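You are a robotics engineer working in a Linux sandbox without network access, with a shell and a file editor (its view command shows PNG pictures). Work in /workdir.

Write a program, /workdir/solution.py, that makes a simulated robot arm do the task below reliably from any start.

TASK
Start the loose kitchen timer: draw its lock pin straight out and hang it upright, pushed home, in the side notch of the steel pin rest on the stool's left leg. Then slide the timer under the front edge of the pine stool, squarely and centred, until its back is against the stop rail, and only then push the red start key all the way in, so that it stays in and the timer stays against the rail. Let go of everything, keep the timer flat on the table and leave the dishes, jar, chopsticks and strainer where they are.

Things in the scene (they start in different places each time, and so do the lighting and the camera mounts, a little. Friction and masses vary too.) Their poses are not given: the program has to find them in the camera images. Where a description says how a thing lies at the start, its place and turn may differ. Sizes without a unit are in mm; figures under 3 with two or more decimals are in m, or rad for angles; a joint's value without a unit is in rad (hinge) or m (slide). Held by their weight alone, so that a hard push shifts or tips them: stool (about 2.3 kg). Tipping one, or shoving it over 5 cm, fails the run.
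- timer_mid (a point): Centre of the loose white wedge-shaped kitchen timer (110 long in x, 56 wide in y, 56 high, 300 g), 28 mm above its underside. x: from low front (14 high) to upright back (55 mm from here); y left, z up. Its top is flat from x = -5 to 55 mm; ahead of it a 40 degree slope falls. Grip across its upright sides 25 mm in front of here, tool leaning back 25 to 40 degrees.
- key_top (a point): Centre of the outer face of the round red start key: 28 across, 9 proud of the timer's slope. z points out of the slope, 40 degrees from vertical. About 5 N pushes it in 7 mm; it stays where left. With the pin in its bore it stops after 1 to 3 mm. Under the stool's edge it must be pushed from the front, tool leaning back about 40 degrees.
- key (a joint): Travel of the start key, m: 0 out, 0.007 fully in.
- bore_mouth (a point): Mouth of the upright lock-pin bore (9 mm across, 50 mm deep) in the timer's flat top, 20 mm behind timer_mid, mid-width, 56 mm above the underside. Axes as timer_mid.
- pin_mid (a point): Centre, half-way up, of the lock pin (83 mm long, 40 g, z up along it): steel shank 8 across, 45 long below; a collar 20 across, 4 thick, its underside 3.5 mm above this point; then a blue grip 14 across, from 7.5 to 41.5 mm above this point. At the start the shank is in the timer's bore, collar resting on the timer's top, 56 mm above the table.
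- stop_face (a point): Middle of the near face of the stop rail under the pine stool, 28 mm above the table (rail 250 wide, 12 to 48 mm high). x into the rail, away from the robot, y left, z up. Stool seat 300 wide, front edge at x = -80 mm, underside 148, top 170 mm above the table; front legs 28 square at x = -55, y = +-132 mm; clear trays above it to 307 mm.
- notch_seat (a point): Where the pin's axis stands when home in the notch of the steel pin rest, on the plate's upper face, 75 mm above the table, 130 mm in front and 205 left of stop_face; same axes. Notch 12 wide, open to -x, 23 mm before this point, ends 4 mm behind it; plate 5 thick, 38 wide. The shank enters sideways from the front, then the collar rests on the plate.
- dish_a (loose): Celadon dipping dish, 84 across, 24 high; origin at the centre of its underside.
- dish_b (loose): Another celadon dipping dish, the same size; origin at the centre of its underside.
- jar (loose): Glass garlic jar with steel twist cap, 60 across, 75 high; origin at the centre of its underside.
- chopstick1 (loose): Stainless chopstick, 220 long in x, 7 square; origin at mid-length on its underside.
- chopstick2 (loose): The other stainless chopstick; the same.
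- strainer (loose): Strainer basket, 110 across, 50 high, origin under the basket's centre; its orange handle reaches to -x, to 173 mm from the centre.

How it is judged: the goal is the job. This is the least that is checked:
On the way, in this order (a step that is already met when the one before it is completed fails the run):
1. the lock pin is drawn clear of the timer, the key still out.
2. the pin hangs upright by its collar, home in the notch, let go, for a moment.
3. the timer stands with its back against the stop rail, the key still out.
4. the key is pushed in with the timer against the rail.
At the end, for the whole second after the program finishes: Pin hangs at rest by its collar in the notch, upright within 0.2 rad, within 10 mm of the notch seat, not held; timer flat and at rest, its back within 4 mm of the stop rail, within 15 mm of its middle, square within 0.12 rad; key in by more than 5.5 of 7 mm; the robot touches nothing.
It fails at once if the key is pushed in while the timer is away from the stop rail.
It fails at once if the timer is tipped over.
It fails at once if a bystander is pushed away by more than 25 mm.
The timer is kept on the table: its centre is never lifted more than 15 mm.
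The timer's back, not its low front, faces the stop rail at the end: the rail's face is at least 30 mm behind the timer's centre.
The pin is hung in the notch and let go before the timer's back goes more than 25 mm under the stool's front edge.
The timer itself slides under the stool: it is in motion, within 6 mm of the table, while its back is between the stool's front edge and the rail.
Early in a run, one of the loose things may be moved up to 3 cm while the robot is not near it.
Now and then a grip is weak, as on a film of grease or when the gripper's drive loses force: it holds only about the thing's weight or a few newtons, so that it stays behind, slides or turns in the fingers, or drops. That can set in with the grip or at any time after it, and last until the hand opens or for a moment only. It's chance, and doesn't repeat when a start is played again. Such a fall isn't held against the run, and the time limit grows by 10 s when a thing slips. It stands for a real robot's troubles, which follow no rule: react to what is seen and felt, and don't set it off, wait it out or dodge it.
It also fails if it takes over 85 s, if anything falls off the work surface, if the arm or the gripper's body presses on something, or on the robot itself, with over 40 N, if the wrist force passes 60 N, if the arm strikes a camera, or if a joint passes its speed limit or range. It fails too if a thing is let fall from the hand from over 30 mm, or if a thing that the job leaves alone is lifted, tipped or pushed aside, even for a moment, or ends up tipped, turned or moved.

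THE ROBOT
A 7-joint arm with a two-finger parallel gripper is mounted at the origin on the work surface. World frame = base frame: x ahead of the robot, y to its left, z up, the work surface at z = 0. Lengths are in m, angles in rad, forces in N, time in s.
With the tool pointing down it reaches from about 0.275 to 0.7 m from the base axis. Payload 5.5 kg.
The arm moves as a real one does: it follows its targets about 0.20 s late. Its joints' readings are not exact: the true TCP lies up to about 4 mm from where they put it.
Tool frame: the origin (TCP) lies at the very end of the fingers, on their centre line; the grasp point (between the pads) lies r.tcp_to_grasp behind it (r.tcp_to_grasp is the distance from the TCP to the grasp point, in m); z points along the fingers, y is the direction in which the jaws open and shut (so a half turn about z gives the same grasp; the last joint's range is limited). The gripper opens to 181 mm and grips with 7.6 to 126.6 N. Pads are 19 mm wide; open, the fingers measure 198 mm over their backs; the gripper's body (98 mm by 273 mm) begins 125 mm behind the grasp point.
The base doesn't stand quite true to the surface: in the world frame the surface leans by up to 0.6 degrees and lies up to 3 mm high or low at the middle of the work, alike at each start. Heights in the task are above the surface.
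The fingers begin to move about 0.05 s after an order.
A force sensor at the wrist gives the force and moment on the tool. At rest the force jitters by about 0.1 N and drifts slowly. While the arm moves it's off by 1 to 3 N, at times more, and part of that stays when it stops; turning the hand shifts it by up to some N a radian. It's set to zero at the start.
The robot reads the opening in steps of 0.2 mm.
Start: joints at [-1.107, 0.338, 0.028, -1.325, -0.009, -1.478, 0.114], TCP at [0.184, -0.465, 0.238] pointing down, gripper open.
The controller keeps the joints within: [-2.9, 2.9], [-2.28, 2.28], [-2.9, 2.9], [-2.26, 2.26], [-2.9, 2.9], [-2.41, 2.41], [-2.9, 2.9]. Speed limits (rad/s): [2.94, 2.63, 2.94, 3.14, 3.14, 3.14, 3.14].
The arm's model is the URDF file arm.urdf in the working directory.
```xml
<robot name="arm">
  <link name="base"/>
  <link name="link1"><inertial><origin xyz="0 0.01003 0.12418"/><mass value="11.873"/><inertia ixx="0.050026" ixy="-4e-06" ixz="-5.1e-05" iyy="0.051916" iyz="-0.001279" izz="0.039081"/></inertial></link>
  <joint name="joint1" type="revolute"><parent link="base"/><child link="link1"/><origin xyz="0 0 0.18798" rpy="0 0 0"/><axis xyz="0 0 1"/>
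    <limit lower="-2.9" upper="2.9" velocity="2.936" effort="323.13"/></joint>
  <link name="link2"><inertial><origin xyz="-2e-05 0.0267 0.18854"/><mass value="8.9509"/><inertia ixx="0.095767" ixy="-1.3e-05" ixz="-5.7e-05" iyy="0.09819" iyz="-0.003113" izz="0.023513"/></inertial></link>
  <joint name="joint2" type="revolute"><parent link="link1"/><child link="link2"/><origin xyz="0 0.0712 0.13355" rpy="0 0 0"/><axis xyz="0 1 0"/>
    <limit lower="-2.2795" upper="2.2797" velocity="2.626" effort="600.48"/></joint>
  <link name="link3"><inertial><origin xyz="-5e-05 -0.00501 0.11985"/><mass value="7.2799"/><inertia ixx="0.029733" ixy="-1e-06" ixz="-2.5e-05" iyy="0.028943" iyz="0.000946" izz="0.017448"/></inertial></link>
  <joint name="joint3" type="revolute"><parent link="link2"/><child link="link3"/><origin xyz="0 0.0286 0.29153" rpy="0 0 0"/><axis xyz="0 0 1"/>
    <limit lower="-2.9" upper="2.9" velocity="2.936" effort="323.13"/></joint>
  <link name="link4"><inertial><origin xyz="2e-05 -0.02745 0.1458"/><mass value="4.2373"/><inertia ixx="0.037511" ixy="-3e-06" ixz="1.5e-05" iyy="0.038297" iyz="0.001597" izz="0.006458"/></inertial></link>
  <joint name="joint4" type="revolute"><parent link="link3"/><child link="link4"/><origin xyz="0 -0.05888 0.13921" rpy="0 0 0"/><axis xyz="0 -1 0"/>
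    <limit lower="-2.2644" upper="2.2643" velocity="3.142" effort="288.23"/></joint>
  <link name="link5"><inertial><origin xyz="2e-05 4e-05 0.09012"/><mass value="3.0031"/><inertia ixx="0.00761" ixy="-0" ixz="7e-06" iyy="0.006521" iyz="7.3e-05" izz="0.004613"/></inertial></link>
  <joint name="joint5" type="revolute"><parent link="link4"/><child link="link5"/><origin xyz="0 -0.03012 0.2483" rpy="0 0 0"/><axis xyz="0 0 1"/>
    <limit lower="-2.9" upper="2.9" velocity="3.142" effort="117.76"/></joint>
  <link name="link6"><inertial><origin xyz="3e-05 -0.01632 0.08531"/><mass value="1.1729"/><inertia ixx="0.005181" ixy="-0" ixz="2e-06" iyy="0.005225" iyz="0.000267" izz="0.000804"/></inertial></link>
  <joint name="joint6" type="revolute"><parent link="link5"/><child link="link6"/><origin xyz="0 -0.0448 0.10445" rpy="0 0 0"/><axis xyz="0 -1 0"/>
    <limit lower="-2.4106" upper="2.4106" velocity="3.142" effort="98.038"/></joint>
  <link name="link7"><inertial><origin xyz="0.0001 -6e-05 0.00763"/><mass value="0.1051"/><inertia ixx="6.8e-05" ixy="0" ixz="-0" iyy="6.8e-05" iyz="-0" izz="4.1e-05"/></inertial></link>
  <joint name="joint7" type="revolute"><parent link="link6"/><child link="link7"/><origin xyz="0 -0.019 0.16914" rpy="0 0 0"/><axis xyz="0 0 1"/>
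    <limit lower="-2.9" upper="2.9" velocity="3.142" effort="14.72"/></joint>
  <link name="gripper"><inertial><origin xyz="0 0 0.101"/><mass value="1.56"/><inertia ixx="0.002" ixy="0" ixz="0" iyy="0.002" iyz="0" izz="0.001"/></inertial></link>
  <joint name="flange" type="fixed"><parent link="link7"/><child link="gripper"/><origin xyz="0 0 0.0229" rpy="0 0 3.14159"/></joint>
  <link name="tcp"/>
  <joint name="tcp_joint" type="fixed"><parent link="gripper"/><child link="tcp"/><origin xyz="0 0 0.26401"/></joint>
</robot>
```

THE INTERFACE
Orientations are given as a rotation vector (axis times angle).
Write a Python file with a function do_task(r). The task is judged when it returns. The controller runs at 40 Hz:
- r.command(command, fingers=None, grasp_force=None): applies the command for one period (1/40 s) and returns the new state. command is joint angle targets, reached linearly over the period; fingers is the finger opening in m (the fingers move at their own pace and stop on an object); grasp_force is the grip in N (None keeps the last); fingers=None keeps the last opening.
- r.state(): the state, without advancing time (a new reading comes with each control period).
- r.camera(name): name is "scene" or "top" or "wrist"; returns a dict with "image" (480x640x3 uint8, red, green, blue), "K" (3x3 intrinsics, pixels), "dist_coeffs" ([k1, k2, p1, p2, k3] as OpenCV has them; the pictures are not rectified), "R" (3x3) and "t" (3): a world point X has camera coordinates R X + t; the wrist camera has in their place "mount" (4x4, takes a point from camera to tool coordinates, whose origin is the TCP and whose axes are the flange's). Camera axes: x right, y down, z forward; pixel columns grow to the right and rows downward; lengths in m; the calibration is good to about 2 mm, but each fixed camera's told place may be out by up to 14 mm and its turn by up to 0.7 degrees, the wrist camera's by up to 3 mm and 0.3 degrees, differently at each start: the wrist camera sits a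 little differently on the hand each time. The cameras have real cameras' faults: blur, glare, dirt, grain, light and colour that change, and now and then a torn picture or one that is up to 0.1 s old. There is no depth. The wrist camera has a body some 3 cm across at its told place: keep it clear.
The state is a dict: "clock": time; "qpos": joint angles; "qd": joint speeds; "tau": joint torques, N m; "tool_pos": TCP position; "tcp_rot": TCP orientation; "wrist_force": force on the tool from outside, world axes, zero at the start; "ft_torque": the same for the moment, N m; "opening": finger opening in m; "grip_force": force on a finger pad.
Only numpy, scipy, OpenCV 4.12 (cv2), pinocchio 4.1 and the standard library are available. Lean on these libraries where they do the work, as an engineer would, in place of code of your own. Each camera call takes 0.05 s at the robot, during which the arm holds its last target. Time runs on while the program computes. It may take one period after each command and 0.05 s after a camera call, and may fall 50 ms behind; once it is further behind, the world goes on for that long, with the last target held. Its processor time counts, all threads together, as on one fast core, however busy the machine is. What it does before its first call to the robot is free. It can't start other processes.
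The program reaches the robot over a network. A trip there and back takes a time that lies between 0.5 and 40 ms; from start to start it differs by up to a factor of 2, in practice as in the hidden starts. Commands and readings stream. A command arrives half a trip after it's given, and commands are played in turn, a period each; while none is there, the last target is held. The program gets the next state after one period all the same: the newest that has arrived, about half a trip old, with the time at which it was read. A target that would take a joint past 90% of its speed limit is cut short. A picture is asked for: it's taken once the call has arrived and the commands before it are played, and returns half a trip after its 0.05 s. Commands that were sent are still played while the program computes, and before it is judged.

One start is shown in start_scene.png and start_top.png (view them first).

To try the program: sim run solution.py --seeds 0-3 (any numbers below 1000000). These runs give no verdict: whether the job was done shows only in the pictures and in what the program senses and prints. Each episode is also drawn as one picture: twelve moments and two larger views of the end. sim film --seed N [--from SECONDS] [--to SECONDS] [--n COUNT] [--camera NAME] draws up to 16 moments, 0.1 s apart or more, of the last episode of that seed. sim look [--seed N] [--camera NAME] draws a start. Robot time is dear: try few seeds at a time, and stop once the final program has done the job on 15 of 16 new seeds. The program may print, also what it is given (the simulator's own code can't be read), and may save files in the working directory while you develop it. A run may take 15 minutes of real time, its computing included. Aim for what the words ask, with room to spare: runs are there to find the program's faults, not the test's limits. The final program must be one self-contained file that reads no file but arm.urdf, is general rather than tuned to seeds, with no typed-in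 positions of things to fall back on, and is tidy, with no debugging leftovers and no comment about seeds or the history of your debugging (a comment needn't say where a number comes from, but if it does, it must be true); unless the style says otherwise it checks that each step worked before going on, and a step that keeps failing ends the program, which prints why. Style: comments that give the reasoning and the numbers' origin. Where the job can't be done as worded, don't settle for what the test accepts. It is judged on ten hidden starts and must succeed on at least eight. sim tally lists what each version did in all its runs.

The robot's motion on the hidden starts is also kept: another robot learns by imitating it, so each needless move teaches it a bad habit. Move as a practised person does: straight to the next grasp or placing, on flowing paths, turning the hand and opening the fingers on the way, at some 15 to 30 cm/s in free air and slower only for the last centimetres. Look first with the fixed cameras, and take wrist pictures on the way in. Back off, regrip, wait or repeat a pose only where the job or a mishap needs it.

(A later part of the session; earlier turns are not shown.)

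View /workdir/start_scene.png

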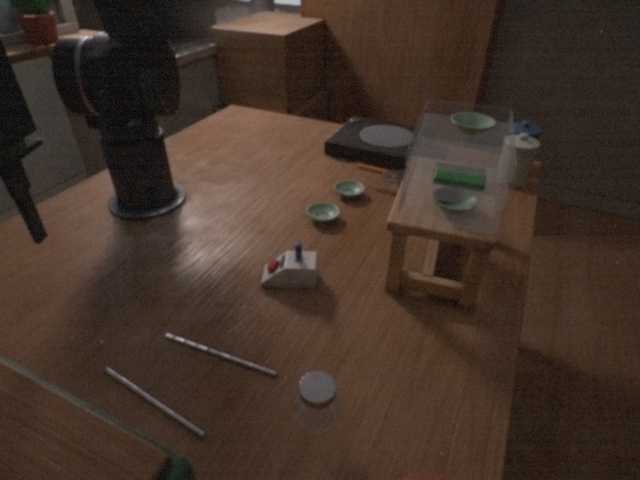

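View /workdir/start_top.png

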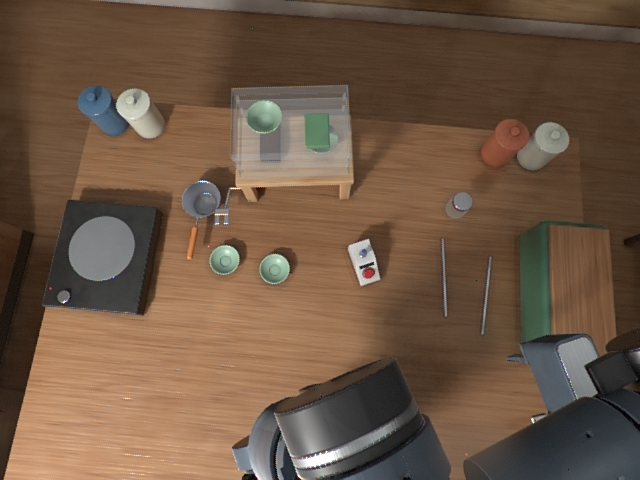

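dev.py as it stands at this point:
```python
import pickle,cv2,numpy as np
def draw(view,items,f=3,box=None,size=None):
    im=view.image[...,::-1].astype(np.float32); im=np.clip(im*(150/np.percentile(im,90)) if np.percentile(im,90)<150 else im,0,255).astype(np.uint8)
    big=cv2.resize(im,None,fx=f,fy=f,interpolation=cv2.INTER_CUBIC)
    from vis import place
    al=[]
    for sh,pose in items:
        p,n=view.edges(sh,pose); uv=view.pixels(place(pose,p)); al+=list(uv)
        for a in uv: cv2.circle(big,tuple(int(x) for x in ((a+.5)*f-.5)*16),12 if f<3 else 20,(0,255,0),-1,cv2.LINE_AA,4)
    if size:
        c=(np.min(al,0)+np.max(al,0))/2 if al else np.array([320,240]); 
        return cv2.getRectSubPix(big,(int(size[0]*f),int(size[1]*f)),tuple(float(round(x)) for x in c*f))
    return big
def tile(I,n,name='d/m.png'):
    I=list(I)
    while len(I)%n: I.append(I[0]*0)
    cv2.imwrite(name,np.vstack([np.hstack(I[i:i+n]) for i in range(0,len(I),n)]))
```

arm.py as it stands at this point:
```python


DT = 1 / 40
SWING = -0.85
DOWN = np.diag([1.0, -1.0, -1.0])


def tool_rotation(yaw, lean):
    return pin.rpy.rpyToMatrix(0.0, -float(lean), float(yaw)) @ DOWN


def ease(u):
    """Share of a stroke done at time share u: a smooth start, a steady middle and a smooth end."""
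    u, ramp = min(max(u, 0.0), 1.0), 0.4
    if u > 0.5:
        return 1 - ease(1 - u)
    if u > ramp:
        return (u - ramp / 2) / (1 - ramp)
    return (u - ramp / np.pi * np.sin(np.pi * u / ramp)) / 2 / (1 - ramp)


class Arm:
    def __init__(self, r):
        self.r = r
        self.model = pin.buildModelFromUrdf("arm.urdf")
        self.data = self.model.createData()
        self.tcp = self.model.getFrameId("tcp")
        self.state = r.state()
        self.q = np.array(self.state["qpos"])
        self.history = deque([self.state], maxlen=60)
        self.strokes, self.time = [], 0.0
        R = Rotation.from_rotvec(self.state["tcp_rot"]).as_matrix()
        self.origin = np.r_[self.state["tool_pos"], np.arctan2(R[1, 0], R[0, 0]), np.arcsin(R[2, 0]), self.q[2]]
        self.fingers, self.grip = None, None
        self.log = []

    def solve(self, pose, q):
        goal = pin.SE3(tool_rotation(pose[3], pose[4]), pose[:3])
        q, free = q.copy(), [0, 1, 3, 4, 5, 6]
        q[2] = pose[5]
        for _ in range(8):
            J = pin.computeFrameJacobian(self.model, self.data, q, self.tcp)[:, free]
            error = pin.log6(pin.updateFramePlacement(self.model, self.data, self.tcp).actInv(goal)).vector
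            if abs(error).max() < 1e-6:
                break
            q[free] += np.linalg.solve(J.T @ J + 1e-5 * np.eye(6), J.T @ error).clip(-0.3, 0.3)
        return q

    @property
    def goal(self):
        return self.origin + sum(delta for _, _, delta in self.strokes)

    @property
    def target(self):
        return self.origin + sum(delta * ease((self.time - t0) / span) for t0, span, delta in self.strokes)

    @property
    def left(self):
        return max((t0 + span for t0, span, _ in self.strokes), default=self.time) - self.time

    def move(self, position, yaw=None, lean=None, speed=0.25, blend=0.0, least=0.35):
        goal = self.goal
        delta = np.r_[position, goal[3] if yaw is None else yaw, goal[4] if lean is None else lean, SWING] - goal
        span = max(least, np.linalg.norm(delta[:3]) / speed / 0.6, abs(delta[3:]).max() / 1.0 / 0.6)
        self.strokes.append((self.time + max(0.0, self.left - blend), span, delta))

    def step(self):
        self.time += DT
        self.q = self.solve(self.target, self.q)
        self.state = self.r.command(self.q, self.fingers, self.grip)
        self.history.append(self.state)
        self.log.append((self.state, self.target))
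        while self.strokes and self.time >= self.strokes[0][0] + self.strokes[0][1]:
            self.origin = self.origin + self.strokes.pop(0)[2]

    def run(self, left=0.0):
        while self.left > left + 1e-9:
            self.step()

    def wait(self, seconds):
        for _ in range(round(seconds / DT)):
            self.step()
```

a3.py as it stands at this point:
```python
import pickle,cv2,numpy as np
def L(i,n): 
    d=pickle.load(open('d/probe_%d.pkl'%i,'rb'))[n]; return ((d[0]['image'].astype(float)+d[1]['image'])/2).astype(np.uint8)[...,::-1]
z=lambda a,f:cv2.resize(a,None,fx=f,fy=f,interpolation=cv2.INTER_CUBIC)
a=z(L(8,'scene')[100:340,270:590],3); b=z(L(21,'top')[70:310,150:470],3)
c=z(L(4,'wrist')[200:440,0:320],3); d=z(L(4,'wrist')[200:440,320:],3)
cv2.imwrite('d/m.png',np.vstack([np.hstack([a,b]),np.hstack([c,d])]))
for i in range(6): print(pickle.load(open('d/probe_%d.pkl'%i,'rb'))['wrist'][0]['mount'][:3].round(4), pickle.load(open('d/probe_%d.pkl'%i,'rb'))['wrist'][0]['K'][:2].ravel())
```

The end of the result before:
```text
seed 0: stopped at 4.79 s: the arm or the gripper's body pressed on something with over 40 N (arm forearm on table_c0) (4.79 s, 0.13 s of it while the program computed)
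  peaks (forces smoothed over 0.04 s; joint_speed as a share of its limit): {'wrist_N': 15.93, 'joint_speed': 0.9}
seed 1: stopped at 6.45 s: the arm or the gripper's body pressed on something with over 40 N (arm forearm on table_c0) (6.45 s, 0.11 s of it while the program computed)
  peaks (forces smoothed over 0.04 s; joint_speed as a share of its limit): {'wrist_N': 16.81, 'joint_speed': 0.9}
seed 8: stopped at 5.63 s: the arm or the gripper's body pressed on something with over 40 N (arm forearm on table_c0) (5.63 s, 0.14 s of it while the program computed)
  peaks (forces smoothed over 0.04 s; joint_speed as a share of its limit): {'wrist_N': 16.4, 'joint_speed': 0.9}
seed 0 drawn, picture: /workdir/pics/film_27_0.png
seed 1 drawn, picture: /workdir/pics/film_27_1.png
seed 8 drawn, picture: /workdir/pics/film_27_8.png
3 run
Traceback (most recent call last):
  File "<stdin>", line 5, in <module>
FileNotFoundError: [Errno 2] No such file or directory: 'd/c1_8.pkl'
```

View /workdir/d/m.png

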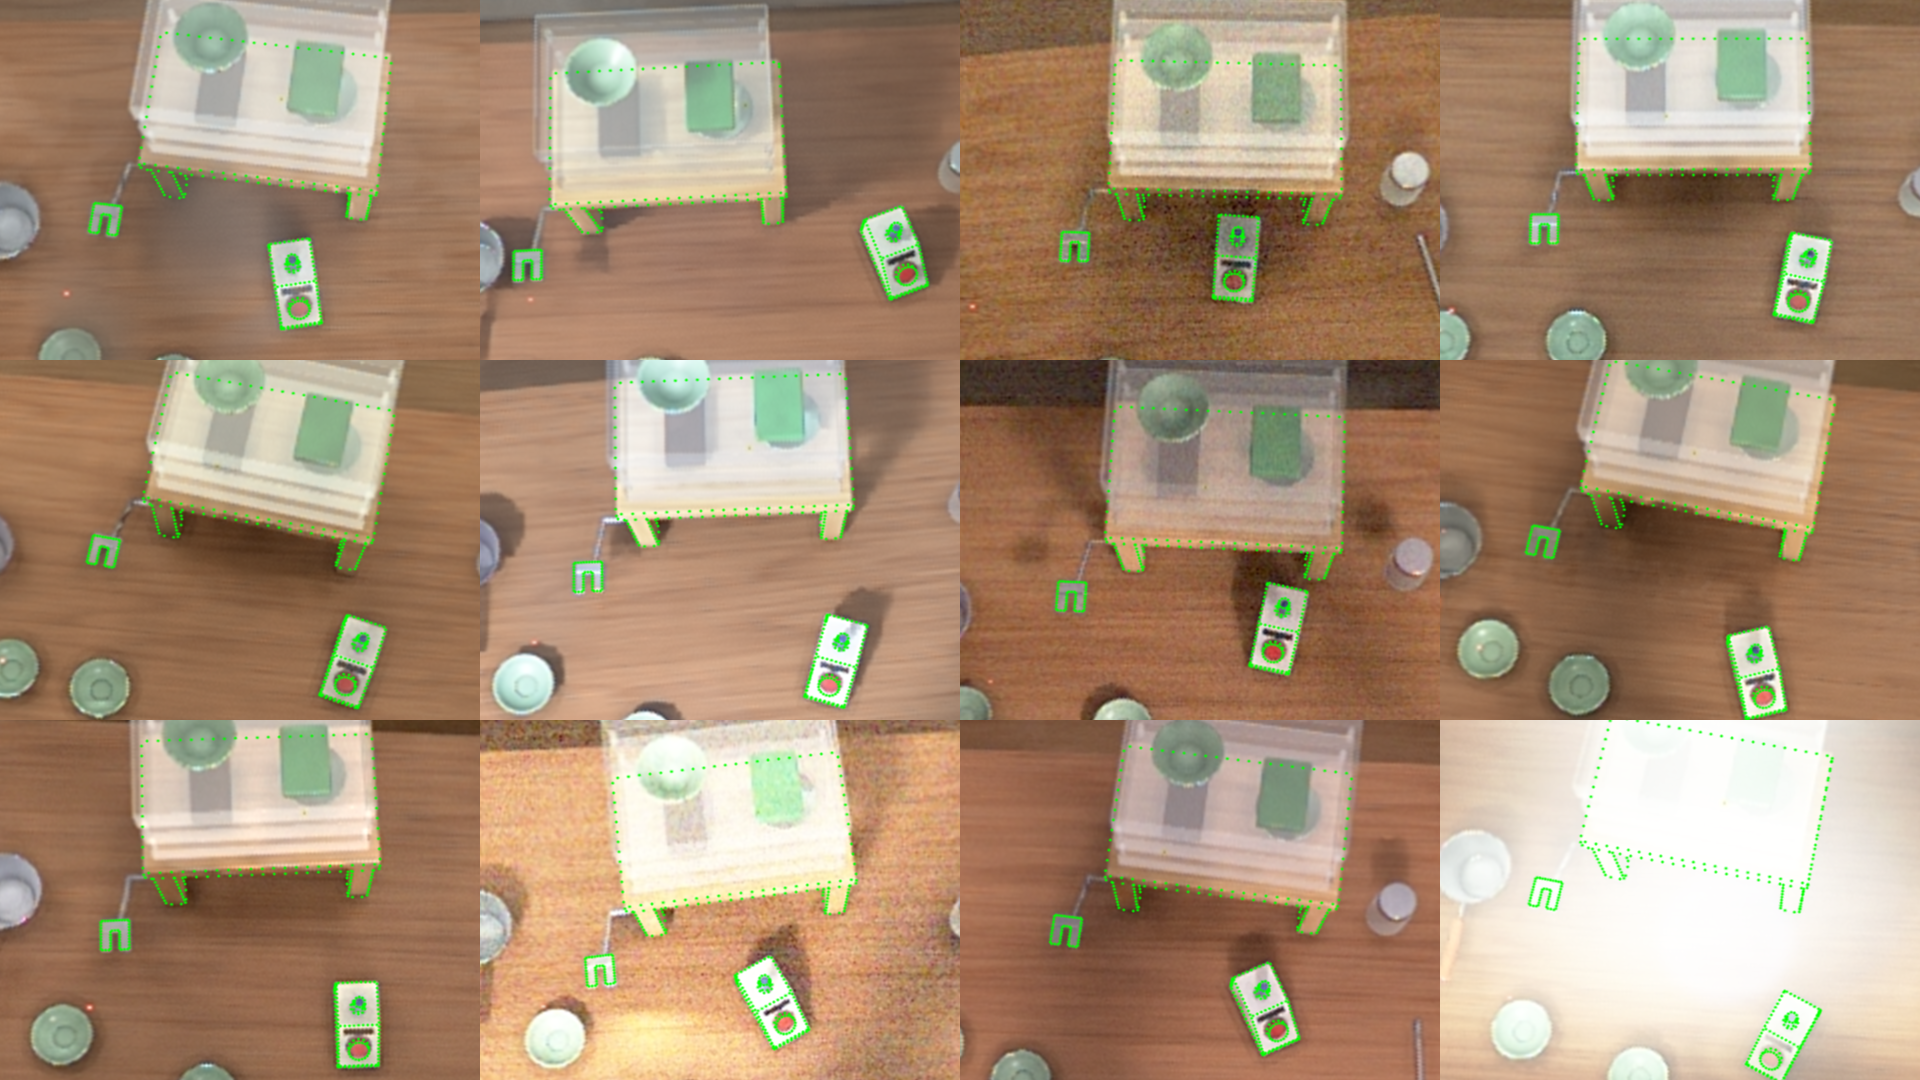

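```bash
cd /workdir; cat > fake.py <<'E'
import numpy as np,pinocchio as pin
from scipy.spatial.transform import Rotation
class Fake:
    tcp_to_grasp=.0115
    def __init__(s):
        s.m=pin.buildModelFromUrdf('arm.urdf');s.d=s.m.createData();s.q=np.array([-1.107,0.338,0.028,-1.325,-0.009,-1.478,0.114]);s.t=0;s.Q=[]
    def state(s):
        pin.framesForwardKinematics(s.m,s.d,s.q);M=s.d.oMf[s.m.getFrameId('tcp')]
        return dict(clock=s.t,qpos=s.q.copy(),tool_pos=M.translation.copy(),tcp_rot=Rotation.from_matrix(M.rotation).as_rotvec(),wrist_force=np.zeros(3),opening=0,qd=np.zeros(7))
    def command(s,q,f=None,g=None): s.q=q.copy();s.t+=.025;s.Q.append(s.q);return s.state()
E
cat > a6.py <<'E'
exec(open('vis.py').read()+open('arm.py').read())
from fake import *
np.set_printoptions(precision=3,suppress=True,linewidth=170)
r=Fake();a=Arm(r);print(a.origin)
p=np.array([.537,-.028,0,.12]);p2=np.array([.725,0,0,-.153]);L=np.radians(25);ax=tool_rotation(p2[3],L)[:,2];print(ax)
g=place(p,(.02,0,.07));a.move(g-.12*ax,p2[3],L);a.run()
for s,t in a.log[::5]: print(t,s['qpos'],np.linalg.norm(s['tool_pos']-t[:3]).round(4))
E
python a6.py
```

```text
[ 0.184 -0.465  0.239 -1.194  0.001  0.028]
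[ 0.418 -0.064 -0.906]
[ 0.184 -0.465  0.239 -1.194  0.001  0.028] [-2.907  1.45   0.028 -1.925 -1.809 -3.496  0.183] 0.6585
[ 0.184 -0.465  0.239 -1.193  0.001  0.028] [-2.465  1.306  0.028 -0.125 -3.048 -4.696  3.783] 0.7833
[ 0.185 -0.464  0.238 -1.19   0.002  0.025] [-2.372  1.306  0.025 -0.125 -2.89  -4.696  3.783] 0.7028
[ 0.188 -0.46   0.238 -1.183  0.005  0.019] [-0.26   1.306  0.019 -0.125 -2.704 -4.696  3.783] 0.8506
[ 0.192 -0.455  0.237 -1.17   0.011  0.008] [ 6.053  1.306  0.008 -0.125 -2.704 -4.696  3.783] 0.8549
[ 0.198 -0.446  0.236 -1.15   0.019 -0.009] [ 6.021  1.306 -0.009 -0.125 -2.704 -4.696  3.783] 0.8248
[ 0.207 -0.434  0.234 -1.122  0.031 -0.032] [ 4.307  1.306 -0.032 -0.125 -2.704 -4.696  3.783] 0.5268
[ 0.217 -0.419  0.232 -1.087  0.046 -0.062] [ 4.307  1.306 -0.062 -0.125 -2.704 -4.696  3.783] 0.5494
[ 0.231 -0.401  0.23  -1.044  0.063 -0.098] [ 4.307  1.306 -0.098 -0.125 -2.704 -4.696  3.783] 0.5768
[ 0.246 -0.38   0.227 -0.995  0.084 -0.14 ] [ 4.307  1.306 -0.14  -0.125 -2.704 -4.696  3.783] 0.6085
[ 0.263 -0.356  0.224 -0.941  0.106 -0.185] [ 4.307  1.306 -0.185 -0.125 -2.704 -4.696  3.783] 0.6435
[ 0.28  -0.332  0.221 -0.884  0.13  -0.234] [ 4.307  1.306 -0.234 -0.125 -2.704 -4.696  3.783] 0.6808
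[ 0.299 -0.307  0.217 -0.825  0.155 -0.283] [ 4.307  1.306 -0.283 -0.125 -2.704 -4.696  3.783] 0.7189
[ 0.317 -0.281  0.214 -0.766  0.18  -0.332] [ 4.307  1.306 -0.332 -0.125 -2.704 -4.696  3.783] 0.7572
[ 0.335 -0.256  0.211 -0.708  0.204 -0.382] [ 4.307  1.306 -0.382 -0.125 -2.704 -4.696  3.783] 0.7955
[ 0.353 -0.231  0.207 -0.649  0.229 -0.431] [ 4.307  1.306 -0.431 -0.125 -2.704 -4.696  3.783] 0.8337
[ 0.371 -0.206  0.204 -0.591  0.253 -0.481] [ 4.307  1.306 -0.481 -0.125 -2.704 -4.696  3.783] 0.8718
[ 0.389 -0.181  0.201 -0.532  0.278 -0.53 ] [ 4.307  1.306 -0.53  -0.125 -2.688 -4.696  3.783] 0.9068
[ 0.408 -0.155  0.197 -0.473  0.302 -0.58 ] [ 4.307  1.306 -0.58  -0.125 -2.594 -4.696  3.783] 0.9278
[ 0.425 -0.131  0.194 -0.416  0.326 -0.628] [ 4.307  1.306 -0.628 -0.125 -2.441 -4.696  3.783] 0.9397
[ 0.442 -0.107  0.191 -0.361  0.349 -0.675] [ 4.307  1.306 -0.675 -0.125 -2.138 -4.696  3.783] 0.9328
[ 0.458 -0.086  0.188 -0.311  0.37  -0.717] [ 6.112  0.471 -0.717 -6.125 -3.82  -4.785  3.783] 0.9649
[ 0.471 -0.067  0.185 -0.267  0.389 -0.754] [ 6.112  0.471 -0.754 -6.125 -3.82  -4.785  3.783] 0.9839
[ 0.483 -0.051  0.183 -0.23   0.404 -0.785] [ 6.112  0.471 -0.785 -6.125 -3.82  -4.785  3.783] 1.0003
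[ 0.492 -0.039  0.182 -0.201  0.416 -0.809] [ 6.112  0.471 -0.809 -6.125 -3.82  -4.785  3.783] 1.0135
[ 0.498 -0.029  0.18  -0.18   0.425 -0.827] [ 6.112  0.471 -0.827 -6.125 -3.82  -4.785  3.783] 1.0234
[ 0.503 -0.023  0.179 -0.166  0.431 -0.839] [ 6.112  0.471 -0.839 -6.125 -3.82  -4.785  3.783] 1.0301
[ 0.505 -0.02   0.179 -0.158  0.434 -0.846] [ 6.112  0.471 -0.846 -6.125 -3.82  -4.785  3.783] 1.0339
[ 0.506 -0.018  0.179 -0.154  0.436 -0.849] [ 6.112  0.471 -0.849 -6.125 -3.82  -4.785  3.783] 1.0356
[ 0.507 -0.018  0.179 -0.153  0.436 -0.85 ] [ 6.112  0.471 -0.85  -6.125 -3.82  -4.785  3.783] 1.036
```

```bash
cd /workdir; python - <<'E'
s=open('arm.py').read()
a=s.index("        for _ in range(8):");b=s.index("    @property")
s=s[:a]+'''        for _ in range(12):
            pin.framesForwardKinematics(self.model, self.data, q)
            error = pin.log6(self.data.oMf[self.tcp].actInv(goal)).vector
            if abs(error).max() < 1e-6:
                return q
            J = pin.computeFrameJacobian(self.model, self.data, q, self.tcp, pin.LOCAL)[:, free]
            q[free] += np.linalg.solve(J.T @ J + 1e-6 * np.eye(6), J.T @ error).clip(-0.3, 0.3)
        raise RuntimeError("ik")

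'''+s[b:]
open('arm.py','w').write(s)
E
python a6.py | awk 'NR%3==0'
```

```text
[ 0.184 -0.465  0.239 -1.194  0.001  0.028] [-1.107  0.338  0.028 -1.325 -0.009 -1.478  0.114] 0.0
[ 0.188 -0.46   0.238 -1.183  0.005  0.019] [-1.09   0.328  0.019 -1.341 -0.007 -1.467  0.112] 0.0
[ 0.207 -0.434  0.234 -1.122  0.031 -0.032] [-0.989  0.277 -0.032 -1.426  0.006 -1.408  0.101] 0.0
[ 0.246 -0.38   0.227 -0.995  0.084 -0.14 ] [-0.751  0.186 -0.14  -1.575  0.017 -1.299  0.104] 0.0
[ 0.299 -0.307  0.217 -0.825  0.155 -0.283] [-0.379  0.097 -0.283 -1.725  0.002 -1.171  0.166] 0.0
[ 0.353 -0.231  0.207 -0.649  0.229 -0.431] [ 0.049  0.047 -0.431 -1.834 -0.047 -1.045  0.289] 0.0
[ 0.408 -0.155  0.197 -0.473  0.302 -0.58 ] [ 0.463  0.055 -0.58  -1.9   -0.095 -0.914  0.409] 0.0
[ 0.458 -0.086  0.188 -0.311  0.37  -0.717] [ 0.767  0.135 -0.717 -1.918 -0.066 -0.777  0.421] 0.0
[ 0.492 -0.039  0.182 -0.201  0.416 -0.809] [ 0.909  0.238 -0.809 -1.899  0.051 -0.683  0.316] 0.0
[ 0.505 -0.02   0.179 -0.158  0.434 -0.846] [ 0.949  0.29  -0.846 -1.882  0.132 -0.651  0.239] 0.0
```

```bash
cd /workdir; cat vis.py arm.py c1.py > t1.py; sim run t1.py --seeds 8 | tee o.txt; grep -q ': ran' o.txt && sim run t1.py --seeds 1,2 | tee -a o.txt
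python - <<'E'
import re,os,pickle,cv2,numpy as np
from dev import *
np.set_printoptions(precision=4,suppress=True,linewidth=170)
for s,n in re.findall(r'seed (\d+):.*?(d/c1_\S+)',open('o.txt').read(),re.S): os.rename(n,'d/c1_%s.pkl'%s)
d=pickle.load(open('d/c1_8.pkl','rb'))
tile([s[2]['image'][...,::-1] for s in d['shots'][2:]],3)
for s,t in d['log'][::6]: print('%.3f'%s['clock'],t[:3],s['tool_pos']-t[:3],s['wrist_force'].round(1),s['opening'])
E
```

View /workdir/d/m.png

```text
seed 8: ran (12.49 s, 0.11 s of it while the program computed)
  peaks (forces smoothed over 0.04 s; joint_speed as a share of its limit): {'wrist_N': 1.78, 'joint_speed': 0.37}
  printed:
    d/c1_0.5290.pkl 11.1833
seed 8 drawn, picture: /workdir/pics/film_28_8.png
1 run
seed 1: ran (13.61 s, 0.08 s of it while the program computed)
  peaks (forces smoothed over 0.04 s; joint_speed as a share of its limit): {'wrist_N': 2.1, 'joint_speed': 0.31}
  printed:
    d/c1_0.5207.pkl 12.2917
seed 2: ran (12.35 s, 0.08 s of it while the program computed)
  peaks (forces smoothed over 0.04 s; joint_speed as a share of its limit): {'wrist_N': 1.84, 'joint_speed': 0.33}
  printed:
    d/c1_0.5414.pkl 11.0333
seed 1 drawn, picture: /workdir/pics/film_30_1.png
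seed 2 drawn, picture: /workdir/pics/film_30_2.png
2 run
0.275 [ 0.1839 -0.4646  0.2381] [-0. -0. -0.] [ 0.   0.1 -0. ] 0.180776
0.425 [ 0.1843 -0.4641  0.238 ] [-0.0004 -0.0006  0.0001] [ 0.   0.1 -0. ] 0.167324
0.575 [ 0.1866 -0.4612  0.2375] [-0.0026 -0.0035  0.0006] [-0.4 -0.1  0. ] 0.1357
0.725 [ 0.1919 -0.4542  0.2364] [-0.0058 -0.0094  0.0017] [ 0.2 -0.  -0.1] 0.103132
0.875 [ 0.2012 -0.442   0.2344] [-0.012  -0.0158  0.0024] [ 0.1  0.2 -0.7] 0.070328
1.025 [ 0.2147 -0.4243  0.2315] [-0.0175 -0.0232  0.0037] [ 1.1 -0.9 -0.4] 0.051212
1.175 [ 0.2321 -0.4014  0.2279] [-0.023  -0.0309  0.0051] [ 0.8  1.  -0.2] 0.050032
1.325 [ 0.2525 -0.3746  0.2235] [-0.0277 -0.0374  0.0063] [ 1.3 -0.3  1.1] 0.050032
1.475 [ 0.2747 -0.3455  0.2188] [-0.0308 -0.0417  0.0072] [ 0.3 -1.8  0.3] 0.050032
1.625 [ 0.2972 -0.3159  0.2141] [-0.032  -0.0434  0.0078] [ 0.4  0.2 -0.6] 0.050032
1.775 [ 0.3198 -0.2863  0.2093] [-0.0322 -0.0438  0.008 ] [1.5 0.  0.3] 0.050032
1.925 [ 0.3423 -0.2568  0.2045] [-0.0322 -0.0438  0.008 ] [ 1.   0.9 -0.7] 0.050032
2.075 [ 0.3649 -0.2272  0.1998] [-0.0322 -0.0437  0.0079] [ 0.4 -0.2 -0.5] 0.050032
2.225 [ 0.3873 -0.1977  0.195 ] [-0.032  -0.0434  0.0078] [ 1.   0.5 -0.1] 0.050032
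2.375 [ 0.4085 -0.1699  0.1905] [-0.0307 -0.0414  0.0075] [ 2.   1.5 -0.4] 0.050032
2.525 [ 0.4272 -0.1454  0.1866] [-0.027  -0.0365  0.0087] [ 0.9  0.5 -0.5] 0.050032
2.675 [ 0.4422 -0.1257  0.1834] [-0.0226 -0.0295  0.0078] [ 1.5  0.2 -0.4] 0.050032
2.900 [ 0.453  -0.1115  0.1811] [-0.0127 -0.013   0.0032] [ 0.4  0.9 -0.5] 0.050032
3.050 [ 0.4597 -0.1027  0.1797] [-0.0138 -0.0109  0.0007] [-0.8 -1.   0.3] 0.050032
3.275 [ 0.4629 -0.0985  0.179 ] [-0.0093 -0.0032 -0.0017] [ 0.8  0.7 -0.6] 0.050032
3.425 [ 0.4639 -0.0973  0.1788] [-0.0049 -0.0014 -0.0007] [0.5 0.3 0.7] 0.050032
3.658 [ 0.4639 -0.0972  0.1788] [-0.0012 -0.0002 -0.0004] [ 0.9 -0.1  0.2] 0.050032
3.808 [ 0.4639 -0.0972  0.1788] [-0.0005 -0.     -0.0002] [ 1.   0.1 -0. ] 0.050032
3.958 [ 0.4639 -0.0972  0.1788] [-0.0002  0.     -0.    ] [0.7 0.4 0.3] 0.050032
4.108 [ 0.4639 -0.0972  0.1788] [-0.0001  0.     -0.    ] [0.5 0.1 0.1] 0.050032
4.342 [ 0.4713 -0.0967  0.1629] [-0.0072 -0.0003  0.0158] [ 0.4 -0.2 -0. ] 0.050032
4.492 [ 0.4864 -0.0956  0.1304] [-0.0155  0.0042  0.0421] [-0.1 -0.6  2.2] 0.050032
4.642 [ 0.4892 -0.0954  0.1244] [-0.0079  0.0047  0.0221] [1.8 0.4 0. ] 0.050032
4.792 [ 0.4892 -0.0954  0.1244] [-0.0041  0.001   0.0016] [ 0.9  0.1 -1.5] 0.050032
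4.942 [ 0.4892 -0.0954  0.1244] [-0.0009  0.0013  0.    ] [0.7 0.9 0.4] 0.050032
5.092 [ 0.4892 -0.0954  0.1244] [0.0001 0.0012 0.0004] [0.7 0.2 0.5] 0.050032
5.317 [ 0.4892 -0.0954  0.1358] [ 0.0002  0.0004 -0.0109] [ 0.7 -0.   0.2] 0.041063999999999996
5.467 [ 0.4894 -0.0946  0.1536] [ 0.0002 -0.0046 -0.024 ] [ 1.  -0.6 -1.5] 0.01652
5.617 [ 0.4905 -0.089   0.1539] [ 0.0008 -0.0091 -0.0082] [ 0.7 -0.6  1. ] 0.014159999999999999
5.767 [ 0.4932 -0.0753  0.1529] [-0.0006 -0.0185  0.0007] [ 0.7 -0.9  0.1] 0.013923999999999999
5.917 [ 0.4977 -0.0522  0.1512] [-0.003  -0.0299  0.0036] [ 0.2 -0.8  0.7] 0.013923999999999999
6.067 [ 0.5039 -0.021   0.1489] [-0.003  -0.0426  0.0065] [-0.4 -1.4 -0.3] 0.013923999999999999
6.217 [0.511  0.0149 0.1462] [-0.0043 -0.0501  0.0088] [-0.7  0.2  0.4] 0.013923999999999999
6.367 [0.5183 0.0516 0.1435] [-0.0047 -0.0521  0.0099] [2.1 0.5 0.1] 0.013923999999999999
6.517 [0.5256 0.0883 0.1408] [-0.01   -0.0536  0.0058] [ 0.5 -1.   0.1] 0.013923999999999999
6.667 [0.5328 0.125  0.1381] [-0.0111 -0.0541  0.0051] [ 1.5 -0.2  0.7] 0.013923999999999999
6.892 [0.5399 0.1608 0.1354] [-0.0044 -0.036   0.0053] [1.1 1.3 1.6] 0.013923999999999999
7.042 [0.5461 0.1918 0.1331] [-0.006  -0.0434  0.0053] [0.7 0.3 0.2] 0.013923999999999999
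7.192 [0.5506 0.2146 0.1314] [-0.0043 -0.0383  0.006 ] [0.5 0.5 0.3] 0.013923999999999999
7.425 [0.5532 0.228  0.1304] [-0.0014 -0.0164  0.0022] [ 0.3  0.9 -0.1] 0.013923999999999999
7.575 [0.5543 0.2334 0.1301] [-0.0016 -0.0112  0.0011] [0.6 0.6 0.3] 0.013923999999999999
7.725 [0.5544 0.2341 0.13  ] [-0.0002 -0.0039  0.0009] [ 0.4  0.9 -0. ] 0.013923999999999999
7.875 [0.5544 0.2341 0.13  ] [-0.     -0.0012  0.0002] [0.7 0.3 0.3] 0.013923999999999999
8.025 [0.5544 0.2341 0.13  ] [ 0.     -0.0004  0.0002] [0.8 0.2 0.2] 0.013923999999999999
8.175 [0.5544 0.2341 0.13  ] [ 0.     -0.0002  0.0002] [ 0.6 -0.1  0.2] 0.013923999999999999
8.408 [0.5606 0.2346 0.1277] [-0.0062 -0.0005  0.0024] [ 0.8 -0.2  0.1] 0.013923999999999999
8.558 [0.5881 0.2365 0.1173] [-0.0314  0.0014  0.0119] [-1.8  0.5  0.4] 0.013923999999999999
8.708 [0.5943 0.237  0.115 ] [-0.0183  0.0036  0.0084] [ 1.5  0.5 -0.1] 0.013923999999999999
8.858 [0.5943 0.237  0.115 ] [-0.0044 -0.0001 -0.0001] [ 1.9  0.4 -0.4] 0.013923999999999999
9.008 [0.5943 0.237  0.115 ] [-0.0016 -0.0002 -0.0007] [1.2 0.2 0.3] 0.013923999999999999
9.158 [0.5943 0.237  0.115 ] [-0.0008  0.0007 -0.0001] [0.9 0.  0.2] 0.013923999999999999
9.383 [0.5943 0.2348 0.1151] [-0.0002  0.0027  0.    ] [1.  0.2 0.4] 0.005664
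9.533 [0.5939 0.2212 0.1158] [ 0.0005  0.0155 -0.0007] [0.3 0.8 0.1] 0.000472
9.683 [0.5932 0.1926 0.1172] [ 0.0025  0.0368 -0.0016] [0.5 1.5 1.1] 0.000472
9.833 [0.5923 0.1558 0.1189] [ 0.0017  0.0498 -0.0028] [ 1.8  0.9 -0.1] 0.000472
9.983 [0.5913 0.1184 0.1208] [ 0.0023  0.055  -0.0023] [ 1.3 -0.4 -0.1] 0.000472
10.133 [0.5904 0.0812 0.1226] [ 0.0024  0.0558 -0.0021] [0.9 1.5 0.3] 0.000472
10.283 [0.5896 0.0506 0.124 ] [ 0.0023  0.0494 -0.0017] [1.4 1.3 2.3] 0.000472
10.433 [0.5892 0.0345 0.1248] [ 0.0019  0.0318 -0.0006] [ 0.8 -0.1  0.2] 0.000472
10.583 [0.5891 0.0311 0.125 ] [0.0018 0.012  0.0008] [ 0.5 -0.5  0.4] 0.000472
10.733 [0.5891 0.0311 0.125 ] [0.0017 0.0022 0.0012] [ 0.7 -0.3  0.4] 0.000472
10.883 [0.5891 0.0311 0.125 ] [0.0009 0.0007 0.0004] [ 0.7  0.2 -0.1] 0.000472
11.033 [0.5891 0.0311 0.125 ] [0.0005 0.0007 0.    ] [0.8 0.1 0.2] 0.000472
```

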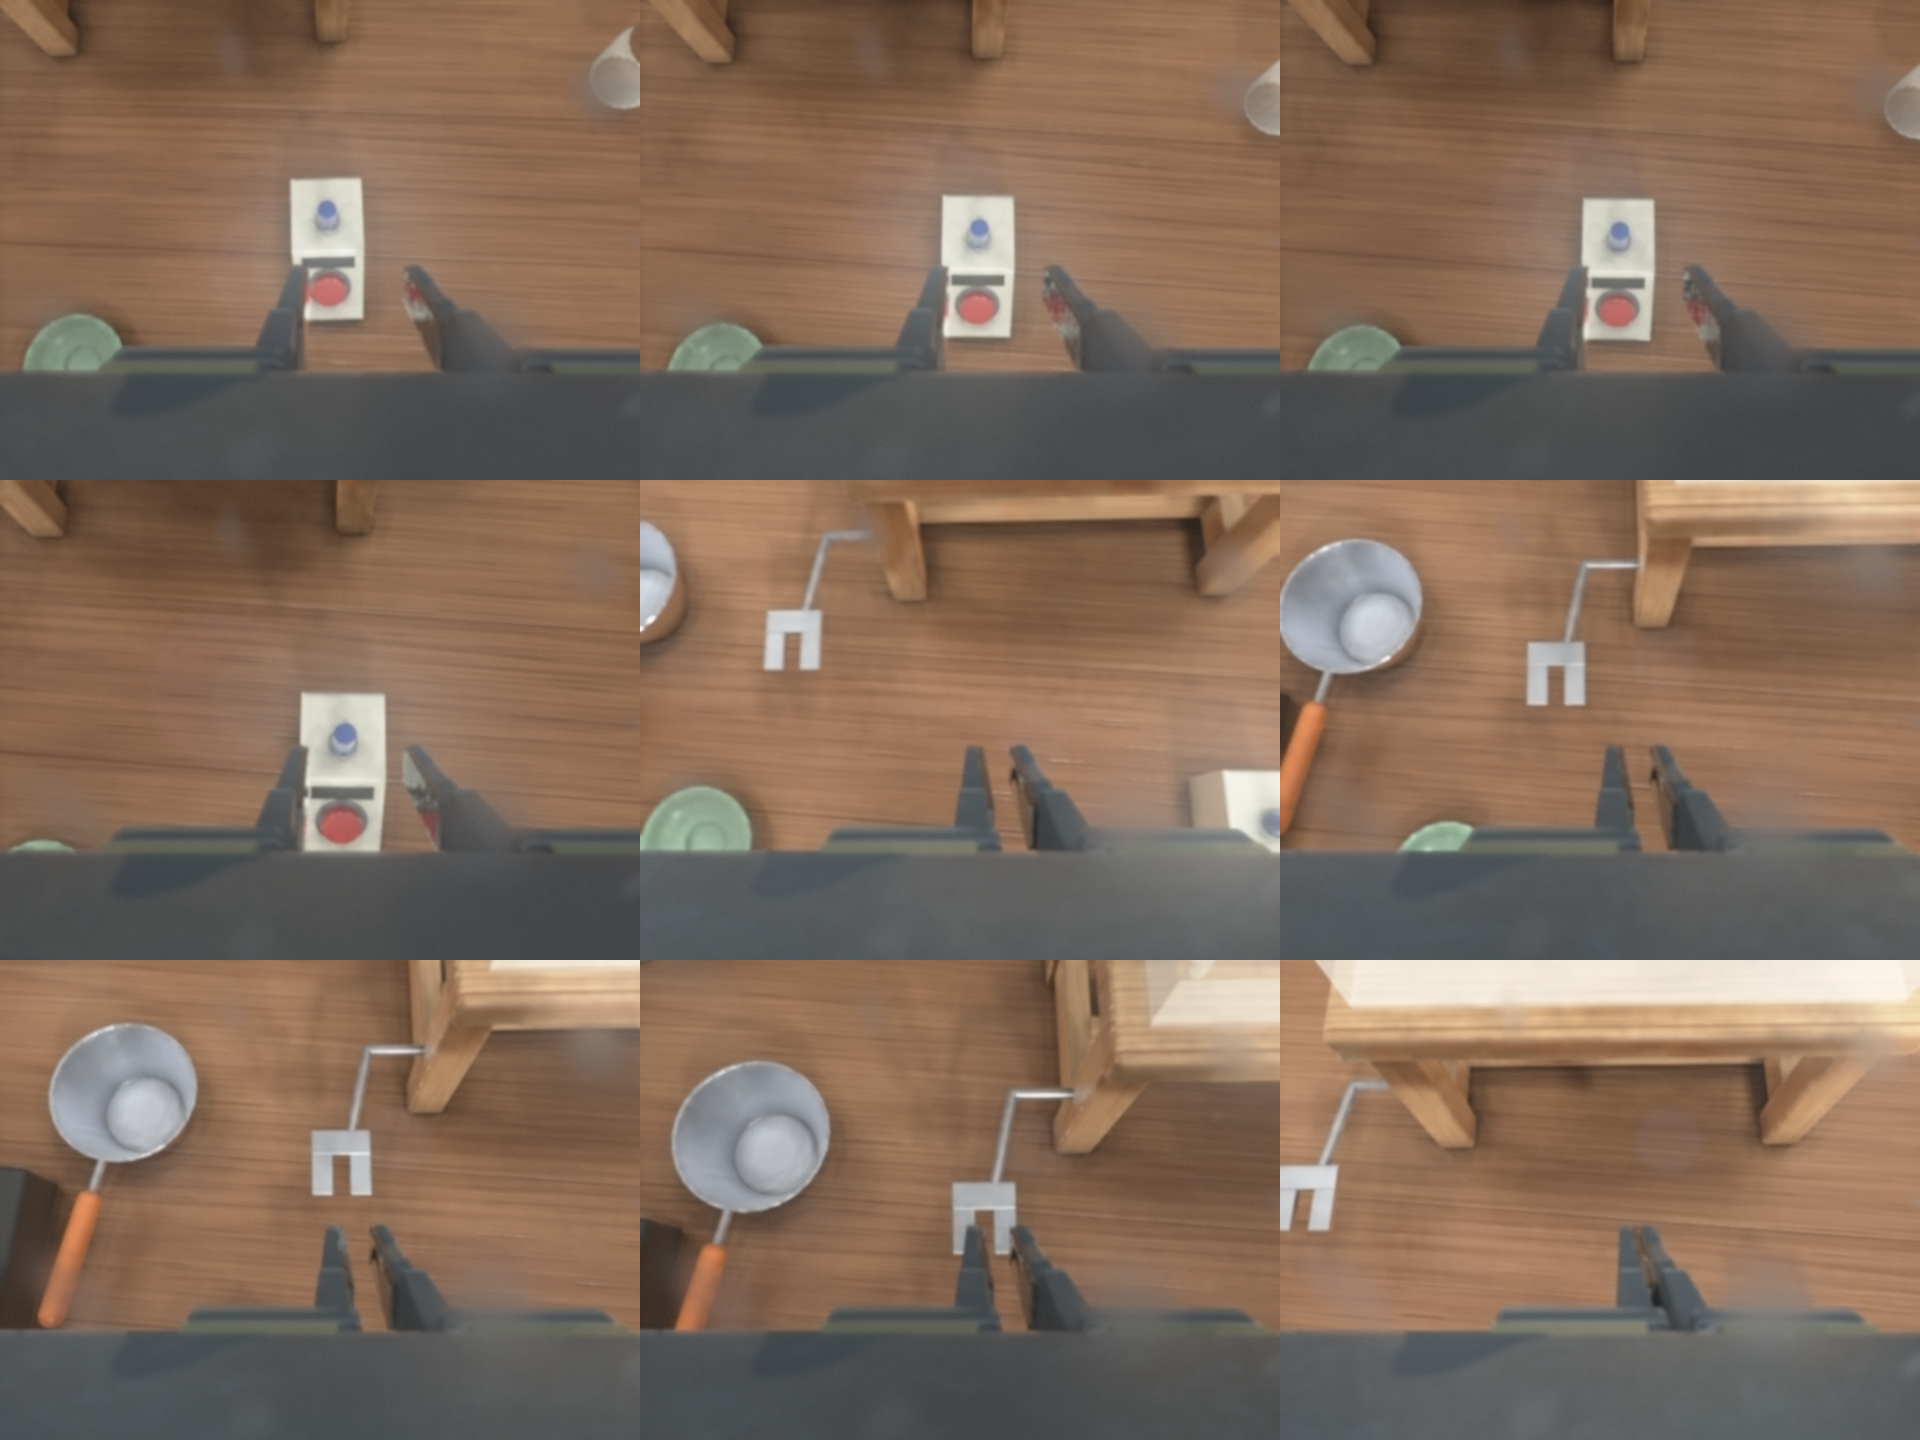

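```bash
cd /workdir; cat > a7.py <<'E'
exec(open('vis.py').read()+open('arm.py').read())
from dev import *
np.set_printoptions(precision=3,suppress=True,linewidth=170)
# mean start picture, back-projected
ims=[pickle.load(open('d/probe_%d.pkl'%i,'rb'))['wrist'][0] for i in range(24)]
M=np.linalg.inv(ims[0]['mount']);G=[np.log(c['image'].astype(np.float32).mean(2)+10) for c in ims]
out=[]
for x0,x1 in ((110,210),(510,610)):
    ref=G[0][250:350,x0:x1];sh=[]
    for g in G:
        m=cv2.matchTemplate(g[235:365,x0-15:x1+15],ref,cv2.TM_CCOEFF_NORMED);m=cv2.resize(m,None,fx=8,fy=8,interpolation=cv2.INTER_CUBIC)
        sh.append((np.array(cv2.minMaxLoc(m)[3])-3.5)/8-15)
    sh=np.array(sh);sh-=sh.mean(0);print(sh.std(0),abs(sh).max(0))
    A=np.mean([cv2.warpAffine(c['image'].astype(np.float32)/c['image'][:250].mean()*130,np.float32([[1,0,-s[0]],[0,1,-s[1]]]),(640,480)) for c,s in zip(ims,sh)],0).clip(0,255).astype(np.uint8)
    big=cv2.resize(A[...,::-1],None,fx=8,fy=8,interpolation=cv2.INTER_CUBIC);v=View(ims[0],M[:3,:3],M[:3,3])
    sg=-1 if x0<300 else 1
    for y in (90.4,94.4):
        P=np.array([(9.5,sg*y,-50),(9.5,sg*y,0),(-9.5,sg*y,0),(-9.5,sg*y,-50)])*MM
        cv2.polylines(big,[((v.pixels(P)+.5)*8).astype(np.int32)],False,(0,255,0) if y<91 else (255,255,0),1)
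    out.append(big[250*8:370*8,(x0-10)*8:(x1+10)*8])
tile(out,2)
from fake import Fake
from scipy.optimize import least_squares
from scipy.signal import lfilter
for sd in (1,2,8):
    d=pickle.load(open('d/c1_%d.pkl'%sd,'rb'));a=Arm(Fake());q=a.q;Q=[]
    for s,t in d['log']: q=a.solve(t,q);Q.append(q)
    Q=np.array(Q);C=np.array([s['clock'] for s,t in d['log']]);Qm=np.array([s['qpos'] for s,t in d['log']])
    tt=np.arange(C[0],C[-1],.005)
    for j in range(7):
        def f(p):
            u=np.interp(tt-p[0],C,Q[:,j])-Q[0,j];k=np.exp(-.005/p[1]);y=lfilter([1-k],[1,-k],u)+Q[0,j];return np.interp(C,tt,y)-Qm[:,j]
        s=least_squares(f,[.1,.1],diff_step=.01);print(sd,j,s.x,s.x.sum().round(3),(1e3*s.fun.std()).round(2),(1e3*(Qm[-1,j]-Q[-1,j])).round(2))
E
python a7.py
```

View /workdir/d/m.png

```text
[3.975 3.432] [8.297 7.349]
[2.588 2.261] [5.927 6.188]
1 0 [0.14 0.09] 0.23 1.62 0.9
1 1 [0.166 0.081] 0.247 2.81 1.15
1 2 [0.131 0.102] 0.233 0.47 -0.48
1 3 [0.142 0.1  ] 0.242 3.39 0.6
1 4 [0.115 0.12 ] 0.234 1.77 -0.2
1 5 [0.126 0.111] 0.237 1.94 -0.34
1 6 [0.112 0.119] 0.231 0.83 0.23
2 0 [0.138 0.093] 0.231 2.12 1.28
2 1 [0.164 0.082] 0.246 2.89 0.87
2 2 [0.131 0.101] 0.232 0.45 -0.32
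2 3 [0.136 0.103] 0.239 3.72 0.4
2 4 [0.117 0.119] 0.236 1.31 -0.17
2 5 [0.12  0.115] 0.235 1.72 -0.3
2 6 [0.112 0.121] 0.233 1.42 0.32
8 0 [0.13  0.094] 0.224 2.45 1.33
8 1 [0.152 0.081] 0.233 2.87 0.89
8 2 [0.126 0.098] 0.224 0.42 -0.1
8 3 [0.122 0.105] 0.227 3.23 0.46
8 4 [0.106 0.122] 0.228 1.54 -0.13
8 5 [0.109 0.117] 0.227 1.83 0.78
8 6 [0.104 0.121] 0.225 1.06 0.3
```

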